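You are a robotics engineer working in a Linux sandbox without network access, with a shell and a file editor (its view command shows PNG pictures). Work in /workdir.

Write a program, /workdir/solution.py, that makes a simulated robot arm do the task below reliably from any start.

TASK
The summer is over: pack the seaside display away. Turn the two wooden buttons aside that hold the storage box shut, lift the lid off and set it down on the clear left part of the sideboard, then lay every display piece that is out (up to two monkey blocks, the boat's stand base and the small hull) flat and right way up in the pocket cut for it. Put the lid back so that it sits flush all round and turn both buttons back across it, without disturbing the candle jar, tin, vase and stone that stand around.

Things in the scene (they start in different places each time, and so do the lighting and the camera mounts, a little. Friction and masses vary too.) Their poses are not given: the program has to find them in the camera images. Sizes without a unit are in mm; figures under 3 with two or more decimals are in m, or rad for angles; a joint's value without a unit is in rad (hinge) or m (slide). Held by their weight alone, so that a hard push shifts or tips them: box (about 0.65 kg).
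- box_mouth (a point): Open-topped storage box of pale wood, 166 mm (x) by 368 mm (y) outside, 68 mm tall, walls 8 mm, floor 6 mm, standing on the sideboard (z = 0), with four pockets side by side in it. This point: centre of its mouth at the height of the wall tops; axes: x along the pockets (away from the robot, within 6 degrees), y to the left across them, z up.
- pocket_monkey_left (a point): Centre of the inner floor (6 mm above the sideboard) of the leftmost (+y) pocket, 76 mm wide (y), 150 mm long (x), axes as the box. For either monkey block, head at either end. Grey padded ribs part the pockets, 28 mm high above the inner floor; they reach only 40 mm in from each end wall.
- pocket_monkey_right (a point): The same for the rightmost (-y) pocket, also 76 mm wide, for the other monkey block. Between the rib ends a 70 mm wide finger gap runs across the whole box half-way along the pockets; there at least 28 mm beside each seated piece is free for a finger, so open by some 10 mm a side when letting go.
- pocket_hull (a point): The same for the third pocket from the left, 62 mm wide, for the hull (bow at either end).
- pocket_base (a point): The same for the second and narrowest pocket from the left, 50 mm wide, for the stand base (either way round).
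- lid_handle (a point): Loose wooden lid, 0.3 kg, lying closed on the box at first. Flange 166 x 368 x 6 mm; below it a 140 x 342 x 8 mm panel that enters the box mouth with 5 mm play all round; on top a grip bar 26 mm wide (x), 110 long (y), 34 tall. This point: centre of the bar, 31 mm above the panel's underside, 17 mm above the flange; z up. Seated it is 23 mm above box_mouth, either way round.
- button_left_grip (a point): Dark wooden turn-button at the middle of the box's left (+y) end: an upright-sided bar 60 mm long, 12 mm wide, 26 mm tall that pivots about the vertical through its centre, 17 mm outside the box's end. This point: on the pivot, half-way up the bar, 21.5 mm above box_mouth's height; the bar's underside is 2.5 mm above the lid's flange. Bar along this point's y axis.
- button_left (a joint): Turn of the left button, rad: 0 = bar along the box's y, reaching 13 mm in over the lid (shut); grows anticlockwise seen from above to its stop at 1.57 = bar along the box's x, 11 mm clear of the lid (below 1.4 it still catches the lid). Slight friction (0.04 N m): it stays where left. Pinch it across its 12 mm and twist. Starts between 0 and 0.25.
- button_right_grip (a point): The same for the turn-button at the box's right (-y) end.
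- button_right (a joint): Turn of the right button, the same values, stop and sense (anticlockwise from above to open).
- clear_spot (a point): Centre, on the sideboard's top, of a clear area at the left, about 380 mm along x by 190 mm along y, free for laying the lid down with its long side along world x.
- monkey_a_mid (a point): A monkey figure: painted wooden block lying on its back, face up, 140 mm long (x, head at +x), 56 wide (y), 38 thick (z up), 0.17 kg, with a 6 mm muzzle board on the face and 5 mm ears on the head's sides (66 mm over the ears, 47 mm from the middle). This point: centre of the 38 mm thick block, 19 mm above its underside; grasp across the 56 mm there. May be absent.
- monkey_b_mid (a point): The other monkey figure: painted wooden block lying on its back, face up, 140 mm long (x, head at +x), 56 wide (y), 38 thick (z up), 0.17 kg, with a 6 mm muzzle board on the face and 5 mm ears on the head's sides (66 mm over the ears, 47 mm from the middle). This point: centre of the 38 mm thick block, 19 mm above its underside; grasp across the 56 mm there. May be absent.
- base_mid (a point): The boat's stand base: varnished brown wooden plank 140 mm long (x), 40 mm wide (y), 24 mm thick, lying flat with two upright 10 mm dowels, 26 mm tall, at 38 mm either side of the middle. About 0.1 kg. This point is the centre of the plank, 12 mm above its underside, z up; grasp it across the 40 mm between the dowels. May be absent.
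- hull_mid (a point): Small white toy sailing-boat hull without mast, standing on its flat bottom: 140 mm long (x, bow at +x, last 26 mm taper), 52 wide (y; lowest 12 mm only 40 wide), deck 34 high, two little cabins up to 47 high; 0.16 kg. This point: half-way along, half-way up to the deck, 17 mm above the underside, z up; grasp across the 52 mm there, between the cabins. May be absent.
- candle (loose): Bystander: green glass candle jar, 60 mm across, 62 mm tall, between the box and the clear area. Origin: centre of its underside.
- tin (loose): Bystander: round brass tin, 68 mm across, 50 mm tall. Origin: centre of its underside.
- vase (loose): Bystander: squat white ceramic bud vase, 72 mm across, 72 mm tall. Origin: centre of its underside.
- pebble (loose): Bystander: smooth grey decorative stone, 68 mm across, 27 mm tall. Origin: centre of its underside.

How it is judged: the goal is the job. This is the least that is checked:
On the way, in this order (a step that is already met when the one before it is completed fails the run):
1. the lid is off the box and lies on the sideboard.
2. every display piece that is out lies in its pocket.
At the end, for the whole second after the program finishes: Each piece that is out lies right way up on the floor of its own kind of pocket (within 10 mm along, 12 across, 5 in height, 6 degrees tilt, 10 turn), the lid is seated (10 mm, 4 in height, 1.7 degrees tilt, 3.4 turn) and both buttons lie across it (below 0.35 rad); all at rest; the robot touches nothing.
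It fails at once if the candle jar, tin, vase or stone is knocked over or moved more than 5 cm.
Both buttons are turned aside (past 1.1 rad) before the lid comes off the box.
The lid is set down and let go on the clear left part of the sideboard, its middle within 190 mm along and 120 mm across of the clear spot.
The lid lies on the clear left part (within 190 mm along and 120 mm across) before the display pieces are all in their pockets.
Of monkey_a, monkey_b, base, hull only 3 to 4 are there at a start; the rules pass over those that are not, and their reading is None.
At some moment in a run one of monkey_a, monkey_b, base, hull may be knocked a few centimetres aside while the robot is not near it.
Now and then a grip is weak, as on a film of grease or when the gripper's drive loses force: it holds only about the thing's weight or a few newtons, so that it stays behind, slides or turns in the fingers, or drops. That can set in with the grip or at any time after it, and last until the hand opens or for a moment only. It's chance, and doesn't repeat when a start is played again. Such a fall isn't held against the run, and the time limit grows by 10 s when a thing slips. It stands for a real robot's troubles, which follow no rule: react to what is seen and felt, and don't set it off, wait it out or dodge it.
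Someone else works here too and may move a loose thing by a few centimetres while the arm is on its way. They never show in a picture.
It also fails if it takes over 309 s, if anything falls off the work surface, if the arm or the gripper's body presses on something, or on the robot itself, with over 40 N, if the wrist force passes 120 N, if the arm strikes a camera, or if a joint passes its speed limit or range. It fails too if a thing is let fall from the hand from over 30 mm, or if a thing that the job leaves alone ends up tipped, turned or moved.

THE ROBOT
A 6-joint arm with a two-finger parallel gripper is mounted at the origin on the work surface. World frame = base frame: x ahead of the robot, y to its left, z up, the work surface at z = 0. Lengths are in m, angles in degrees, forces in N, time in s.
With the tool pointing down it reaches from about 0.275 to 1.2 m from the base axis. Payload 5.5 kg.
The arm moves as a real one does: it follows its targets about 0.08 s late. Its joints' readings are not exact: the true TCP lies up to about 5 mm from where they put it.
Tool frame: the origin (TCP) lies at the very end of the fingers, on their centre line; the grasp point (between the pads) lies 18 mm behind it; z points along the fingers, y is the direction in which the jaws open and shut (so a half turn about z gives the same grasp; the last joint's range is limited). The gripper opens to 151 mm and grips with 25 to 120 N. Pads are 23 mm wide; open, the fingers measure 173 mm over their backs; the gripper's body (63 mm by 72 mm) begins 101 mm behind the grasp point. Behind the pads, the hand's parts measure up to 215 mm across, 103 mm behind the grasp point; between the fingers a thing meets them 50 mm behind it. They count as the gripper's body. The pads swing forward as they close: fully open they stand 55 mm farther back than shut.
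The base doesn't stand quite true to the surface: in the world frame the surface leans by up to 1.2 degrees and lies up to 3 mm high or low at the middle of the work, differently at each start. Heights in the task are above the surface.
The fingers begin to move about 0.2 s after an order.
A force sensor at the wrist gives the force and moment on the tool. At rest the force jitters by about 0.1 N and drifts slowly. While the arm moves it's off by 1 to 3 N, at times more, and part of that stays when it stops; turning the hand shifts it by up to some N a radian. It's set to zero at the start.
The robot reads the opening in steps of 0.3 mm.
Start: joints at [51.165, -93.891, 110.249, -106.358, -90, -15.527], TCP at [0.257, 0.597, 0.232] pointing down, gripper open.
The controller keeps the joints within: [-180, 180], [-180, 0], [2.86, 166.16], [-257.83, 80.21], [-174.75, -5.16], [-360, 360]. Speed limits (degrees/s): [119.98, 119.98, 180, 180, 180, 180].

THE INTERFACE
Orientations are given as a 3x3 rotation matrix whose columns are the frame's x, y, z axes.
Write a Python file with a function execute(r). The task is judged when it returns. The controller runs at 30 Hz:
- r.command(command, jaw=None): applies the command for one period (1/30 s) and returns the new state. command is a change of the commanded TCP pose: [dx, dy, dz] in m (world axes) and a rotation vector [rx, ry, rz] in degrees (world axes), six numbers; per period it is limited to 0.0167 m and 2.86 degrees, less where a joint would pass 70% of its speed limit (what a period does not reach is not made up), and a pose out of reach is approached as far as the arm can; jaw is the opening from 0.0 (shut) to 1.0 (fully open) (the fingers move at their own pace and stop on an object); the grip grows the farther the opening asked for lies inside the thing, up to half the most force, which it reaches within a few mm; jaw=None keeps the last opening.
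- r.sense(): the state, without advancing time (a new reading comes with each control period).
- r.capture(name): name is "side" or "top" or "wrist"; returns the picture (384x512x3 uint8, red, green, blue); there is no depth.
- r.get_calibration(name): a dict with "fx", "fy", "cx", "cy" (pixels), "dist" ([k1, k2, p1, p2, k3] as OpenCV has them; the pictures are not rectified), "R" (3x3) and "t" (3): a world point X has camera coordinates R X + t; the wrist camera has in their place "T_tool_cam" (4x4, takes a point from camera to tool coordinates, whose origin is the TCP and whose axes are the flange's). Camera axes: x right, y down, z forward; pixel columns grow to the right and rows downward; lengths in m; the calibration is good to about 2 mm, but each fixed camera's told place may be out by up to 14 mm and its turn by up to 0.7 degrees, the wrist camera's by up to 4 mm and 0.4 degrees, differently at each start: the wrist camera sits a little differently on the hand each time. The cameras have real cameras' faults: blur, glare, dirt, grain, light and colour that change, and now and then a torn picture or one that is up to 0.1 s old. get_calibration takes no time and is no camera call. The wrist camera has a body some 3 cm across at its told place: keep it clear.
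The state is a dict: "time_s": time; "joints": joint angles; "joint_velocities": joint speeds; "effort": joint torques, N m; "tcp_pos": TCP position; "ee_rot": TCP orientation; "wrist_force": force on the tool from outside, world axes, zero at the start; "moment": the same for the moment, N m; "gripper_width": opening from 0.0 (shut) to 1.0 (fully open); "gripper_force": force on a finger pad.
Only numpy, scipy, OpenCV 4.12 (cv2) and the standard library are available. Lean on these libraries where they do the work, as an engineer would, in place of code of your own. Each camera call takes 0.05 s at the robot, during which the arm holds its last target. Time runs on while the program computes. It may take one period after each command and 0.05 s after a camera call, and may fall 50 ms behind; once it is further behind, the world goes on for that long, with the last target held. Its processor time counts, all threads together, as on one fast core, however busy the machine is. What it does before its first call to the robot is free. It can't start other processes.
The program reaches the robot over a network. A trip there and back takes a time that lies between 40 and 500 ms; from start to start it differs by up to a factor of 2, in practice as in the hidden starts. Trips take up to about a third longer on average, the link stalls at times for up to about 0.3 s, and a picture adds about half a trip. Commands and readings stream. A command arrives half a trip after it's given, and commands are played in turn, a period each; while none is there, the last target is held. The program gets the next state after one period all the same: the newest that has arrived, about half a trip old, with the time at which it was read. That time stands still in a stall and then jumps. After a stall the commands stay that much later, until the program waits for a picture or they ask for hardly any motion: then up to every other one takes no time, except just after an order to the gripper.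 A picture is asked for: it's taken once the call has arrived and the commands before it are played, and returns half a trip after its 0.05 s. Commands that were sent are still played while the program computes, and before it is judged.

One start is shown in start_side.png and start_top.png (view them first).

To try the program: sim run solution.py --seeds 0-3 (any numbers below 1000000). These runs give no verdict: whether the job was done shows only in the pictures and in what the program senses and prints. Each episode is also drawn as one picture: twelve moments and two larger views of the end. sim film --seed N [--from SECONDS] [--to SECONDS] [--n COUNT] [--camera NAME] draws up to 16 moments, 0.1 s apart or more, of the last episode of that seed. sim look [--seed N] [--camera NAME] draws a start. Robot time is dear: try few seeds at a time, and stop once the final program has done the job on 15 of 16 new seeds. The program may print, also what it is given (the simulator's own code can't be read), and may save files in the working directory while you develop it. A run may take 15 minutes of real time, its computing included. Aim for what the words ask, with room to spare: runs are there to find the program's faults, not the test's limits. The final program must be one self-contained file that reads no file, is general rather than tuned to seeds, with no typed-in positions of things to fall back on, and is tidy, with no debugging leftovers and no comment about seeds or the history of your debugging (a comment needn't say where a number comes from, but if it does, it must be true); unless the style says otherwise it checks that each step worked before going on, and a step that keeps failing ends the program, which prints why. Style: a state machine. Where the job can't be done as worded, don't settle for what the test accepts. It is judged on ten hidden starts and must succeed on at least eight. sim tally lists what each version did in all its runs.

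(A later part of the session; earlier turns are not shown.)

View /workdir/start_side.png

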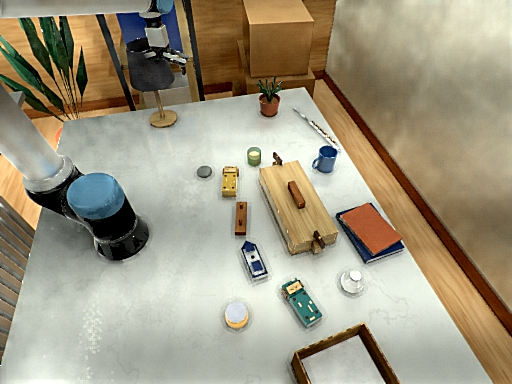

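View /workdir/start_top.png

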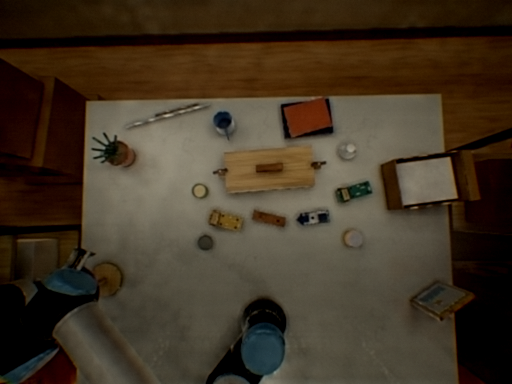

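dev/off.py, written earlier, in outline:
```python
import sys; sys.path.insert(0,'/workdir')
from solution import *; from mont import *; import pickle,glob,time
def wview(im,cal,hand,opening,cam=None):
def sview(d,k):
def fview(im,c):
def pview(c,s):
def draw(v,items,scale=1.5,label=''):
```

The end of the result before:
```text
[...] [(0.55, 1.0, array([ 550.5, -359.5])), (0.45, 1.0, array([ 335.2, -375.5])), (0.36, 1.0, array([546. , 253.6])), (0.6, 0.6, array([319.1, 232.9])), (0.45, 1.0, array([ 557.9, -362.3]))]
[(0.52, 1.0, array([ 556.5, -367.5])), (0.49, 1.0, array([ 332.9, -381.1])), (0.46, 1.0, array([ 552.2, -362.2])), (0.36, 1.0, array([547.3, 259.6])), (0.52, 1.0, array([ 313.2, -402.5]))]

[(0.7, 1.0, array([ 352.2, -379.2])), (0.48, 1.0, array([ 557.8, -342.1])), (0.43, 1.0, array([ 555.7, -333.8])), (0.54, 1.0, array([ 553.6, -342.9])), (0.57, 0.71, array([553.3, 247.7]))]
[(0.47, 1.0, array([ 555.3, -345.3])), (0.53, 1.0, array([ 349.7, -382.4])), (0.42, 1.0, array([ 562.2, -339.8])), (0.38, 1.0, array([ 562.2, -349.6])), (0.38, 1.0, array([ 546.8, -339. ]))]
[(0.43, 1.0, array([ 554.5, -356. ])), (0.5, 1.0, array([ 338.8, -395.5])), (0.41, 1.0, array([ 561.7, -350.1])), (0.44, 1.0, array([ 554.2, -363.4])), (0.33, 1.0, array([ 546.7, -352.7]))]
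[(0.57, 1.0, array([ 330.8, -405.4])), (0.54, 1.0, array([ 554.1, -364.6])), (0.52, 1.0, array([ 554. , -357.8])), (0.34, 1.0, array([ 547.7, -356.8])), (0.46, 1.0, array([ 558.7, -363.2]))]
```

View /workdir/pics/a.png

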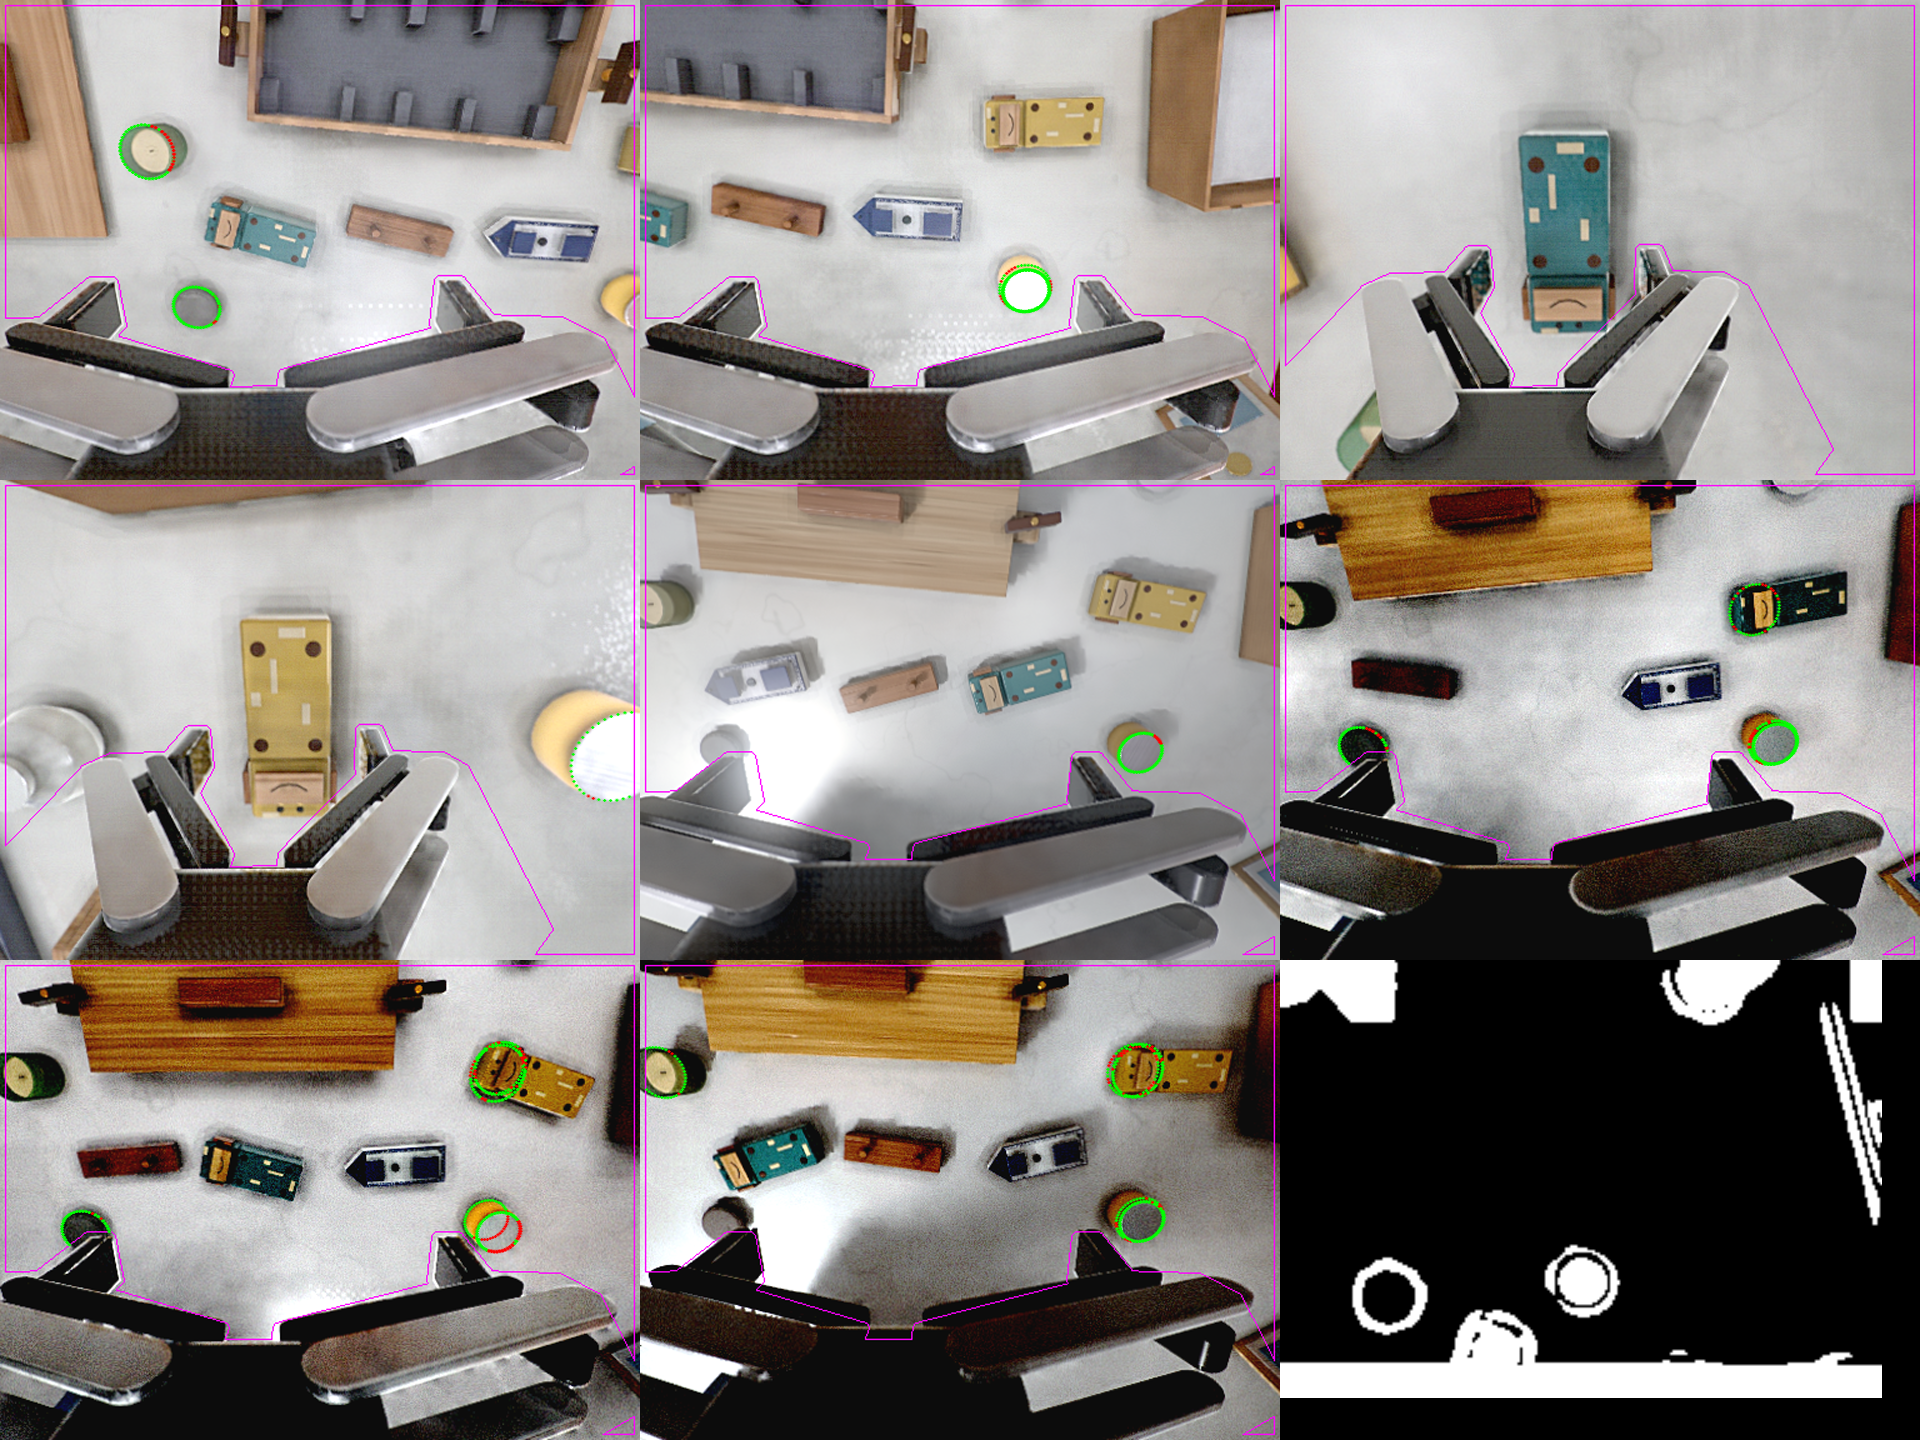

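```bash
cd /workdir/dev; cat > t7.py <<'E'
from off import *
d=load(0); ims=[]; sh=SH['stand base']
for k in (25,27):
    s=d['shots'][k]; v=sview(d,k); f=[f for n,f in s['fits'] if n=='stand base'][0]
    g=fit([v],sh,f[0],HELD,capture=2.)
    h=fit([v],sh,s['hand']@inv(pose(0,0,.0055,np.pi)@DOWN),HELD*[1,1,1,1,.1,1],capture=2.); print(g.score,h.score,inv(inv(s['hand'])@h.pose)[:3,3]*1e3)
    for it in ([],[(sh,g.pose)],[(sh,h.pose)]): ims.append(draw(v,it,4)[80*4:320*4,180*4:270*4])
mont(ims,'../pics/a.png',6,.9)
for st,j in d['log']:
    if 76.6<st['time_s']<77.9: print('%.2f'%st['time_s'],st['tcp_pos']*1e3,st['wrist_force'],st['moment']*100)
E
python3 t7.py
```

View /workdir/pics/a.png

```text
0.7393757490638558 0.7869469601436033 [-0.1 -0.4  5.4]
0.7234926140655412 0.8133650621295676 [ 0.4 -0.4  4.6]
76.62 [651.6  -1.2  32.3] [ 0.4 -0.6 -0.3] [-4.1 21.5 -0.9]
76.66 [651.6  -1.2  31.3] [ 0.7 -0.3 -0.3] [-4.3 21.8 -0.1]
76.69 [651.5  -1.2  30.2] [ 0.8 -0.5 -0.2] [-4.4 21.8 -0.1]
76.72 [651.5  -1.2  29.2] [ 0.7 -1.  -0.5] [-4.  21.9 -0.8]
76.76 [651.5  -1.2  28.1] [ 0.9 -1.  -0.6] [-4.8 21.6 -0.6]
76.79 [651.5  -1.2  27.1] [ 0.4 -0.7 -0.6] [-4.  22.6 -1.6]
76.83 [651.5  -1.2  26.1] [ 0.8 -0.7 -0.2] [-4.6 21.8 -1.3]
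76.86 [651.5  -1.1  25. ] [ 0.5 -0.9 -0.3] [-3.9 22.2 -0.6]
76.89 [651.5  -1.1  24. ] [ 0.4 -0.8 -0.3] [-4.8 22.2 -0.7]
76.92 [651.5  -1.1  22.9] [ 0.5 -0.5 -0.9] [-4.4 21.9 -0.7]
76.96 [651.5  -1.1  21.9] [ 0.8 -0.6 -0.7] [-4.  21.3 -0.7]
76.99 [651.5  -1.1  20.8] [ 0.7 -0.6 -0.4] [-4.9 22.2 -0.5]
77.03 [651.5  -1.1  19.8] [ 0.9 -0.6 -0.7] [-4.7 22.  -1.7]
77.06 [651.5  -1.1  18.7] [ 0.7 -0.6 -0.7] [-4.  22.3 -0.4]
77.09 [651.5  -1.1  17.8] [ 0.9 -0.7 -0.9] [-5.6 21.6 -0.6]
77.12 [651.4  -1.   17. ] [ 1.  -0.9 -1.1] [-5.1 23.  -1.5]
77.16 [651.3  -1.   16.6] [ 0.7 -0.7 -1.1] [-4.7 22.9 -1.4]
77.19 [651.3  -1.   16.5] [ 0.9 -0.7 -0.9] [-4.4 21.7 -0.7]
77.22 [651.4  -1.   16.4] [ 0.9 -0.5 -0.4] [-4.2 21.2 -0.5]
77.26 [651.5  -1.   16.2] [ 0.8 -0.7 -0.3] [-5.1 20.7 -1.2]
77.29 [651.5  -1.1  16. ] [ 0.9 -0.8 -0.3] [-4.2 20.2 -0.8]
77.33 [651.5  -1.   15.6] [ 0.7 -0.7 -0.4] [-4.4 21.4 -0.7]
77.36 [651.5  -1.   15.2] [ 1.1 -0.7 -0.4] [-4.8 21.1 -1.6]
77.39 [651.5  -1.   14.8] [ 1.  -0.4 -0.5] [-4.6 21.5 -0.8]
77.42 [651.5  -1.   14.4] [ 0.8 -0.6 -0.6] [-4.1 21.3 -1.4]
77.46 [651.5  -1.   14. ] [ 1.  -0.5 -0.7] [-3.9 22.1 -0.5]
77.49 [651.5  -1.   13.6] [ 1.  -0.6 -0.5] [-4.4 21.   0. ]
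77.53 [651.5  -1.   13.2] [ 1.  -0.5  0.9] [-2.1 15.2 -1.5]
77.56 [651.6  -1.   12.9] [ 0.6 -0.5  3.1] [ 7.4 43.8 -2.5]
77.59 [651.7  -1.   12.6] [-0.  -0.1  5. ] [16.1 73.3 -3.1]
77.62 [651.7  -1.1  12.3] [-0.6  0.2  7.1] [ 25.9 104.6  -3.7]
77.66 [651.8  -1.1  12.1] [-0.4  0.4  7.5] [ 30.2 110.6  -4.8]
77.69 [651.8  -1.1  12.3] [-1.4 -0.1  6.9] [ 16.4 142.1  -2.8]
77.72 [651.8  -1.1  12.5] [-1.1 -0.4  5.6] [  6.  119.9  -1.1]
77.76 [651.9  -1.1  12.6] [-0.8 -0.6  4.8] [  3.4 110.2  -2.4]
77.79 [651.9  -1.1  12.6] [-0.7 -0.6  4.5] [  2.9 103.5  -0.9]
77.83 [651.9  -1.1  12.7] [-0.5 -0.4  4.6] [  2.4 100.2  -2.1]
77.86 [651.9  -1.1  12.7] [-0.2 -0.5  3.8] [-2.2 79.4 -1.2]
77.89 [651.8  -1.1  12.6] [ 1.  -0.9  0.2] [-3.8 18.6 -1. ]
```

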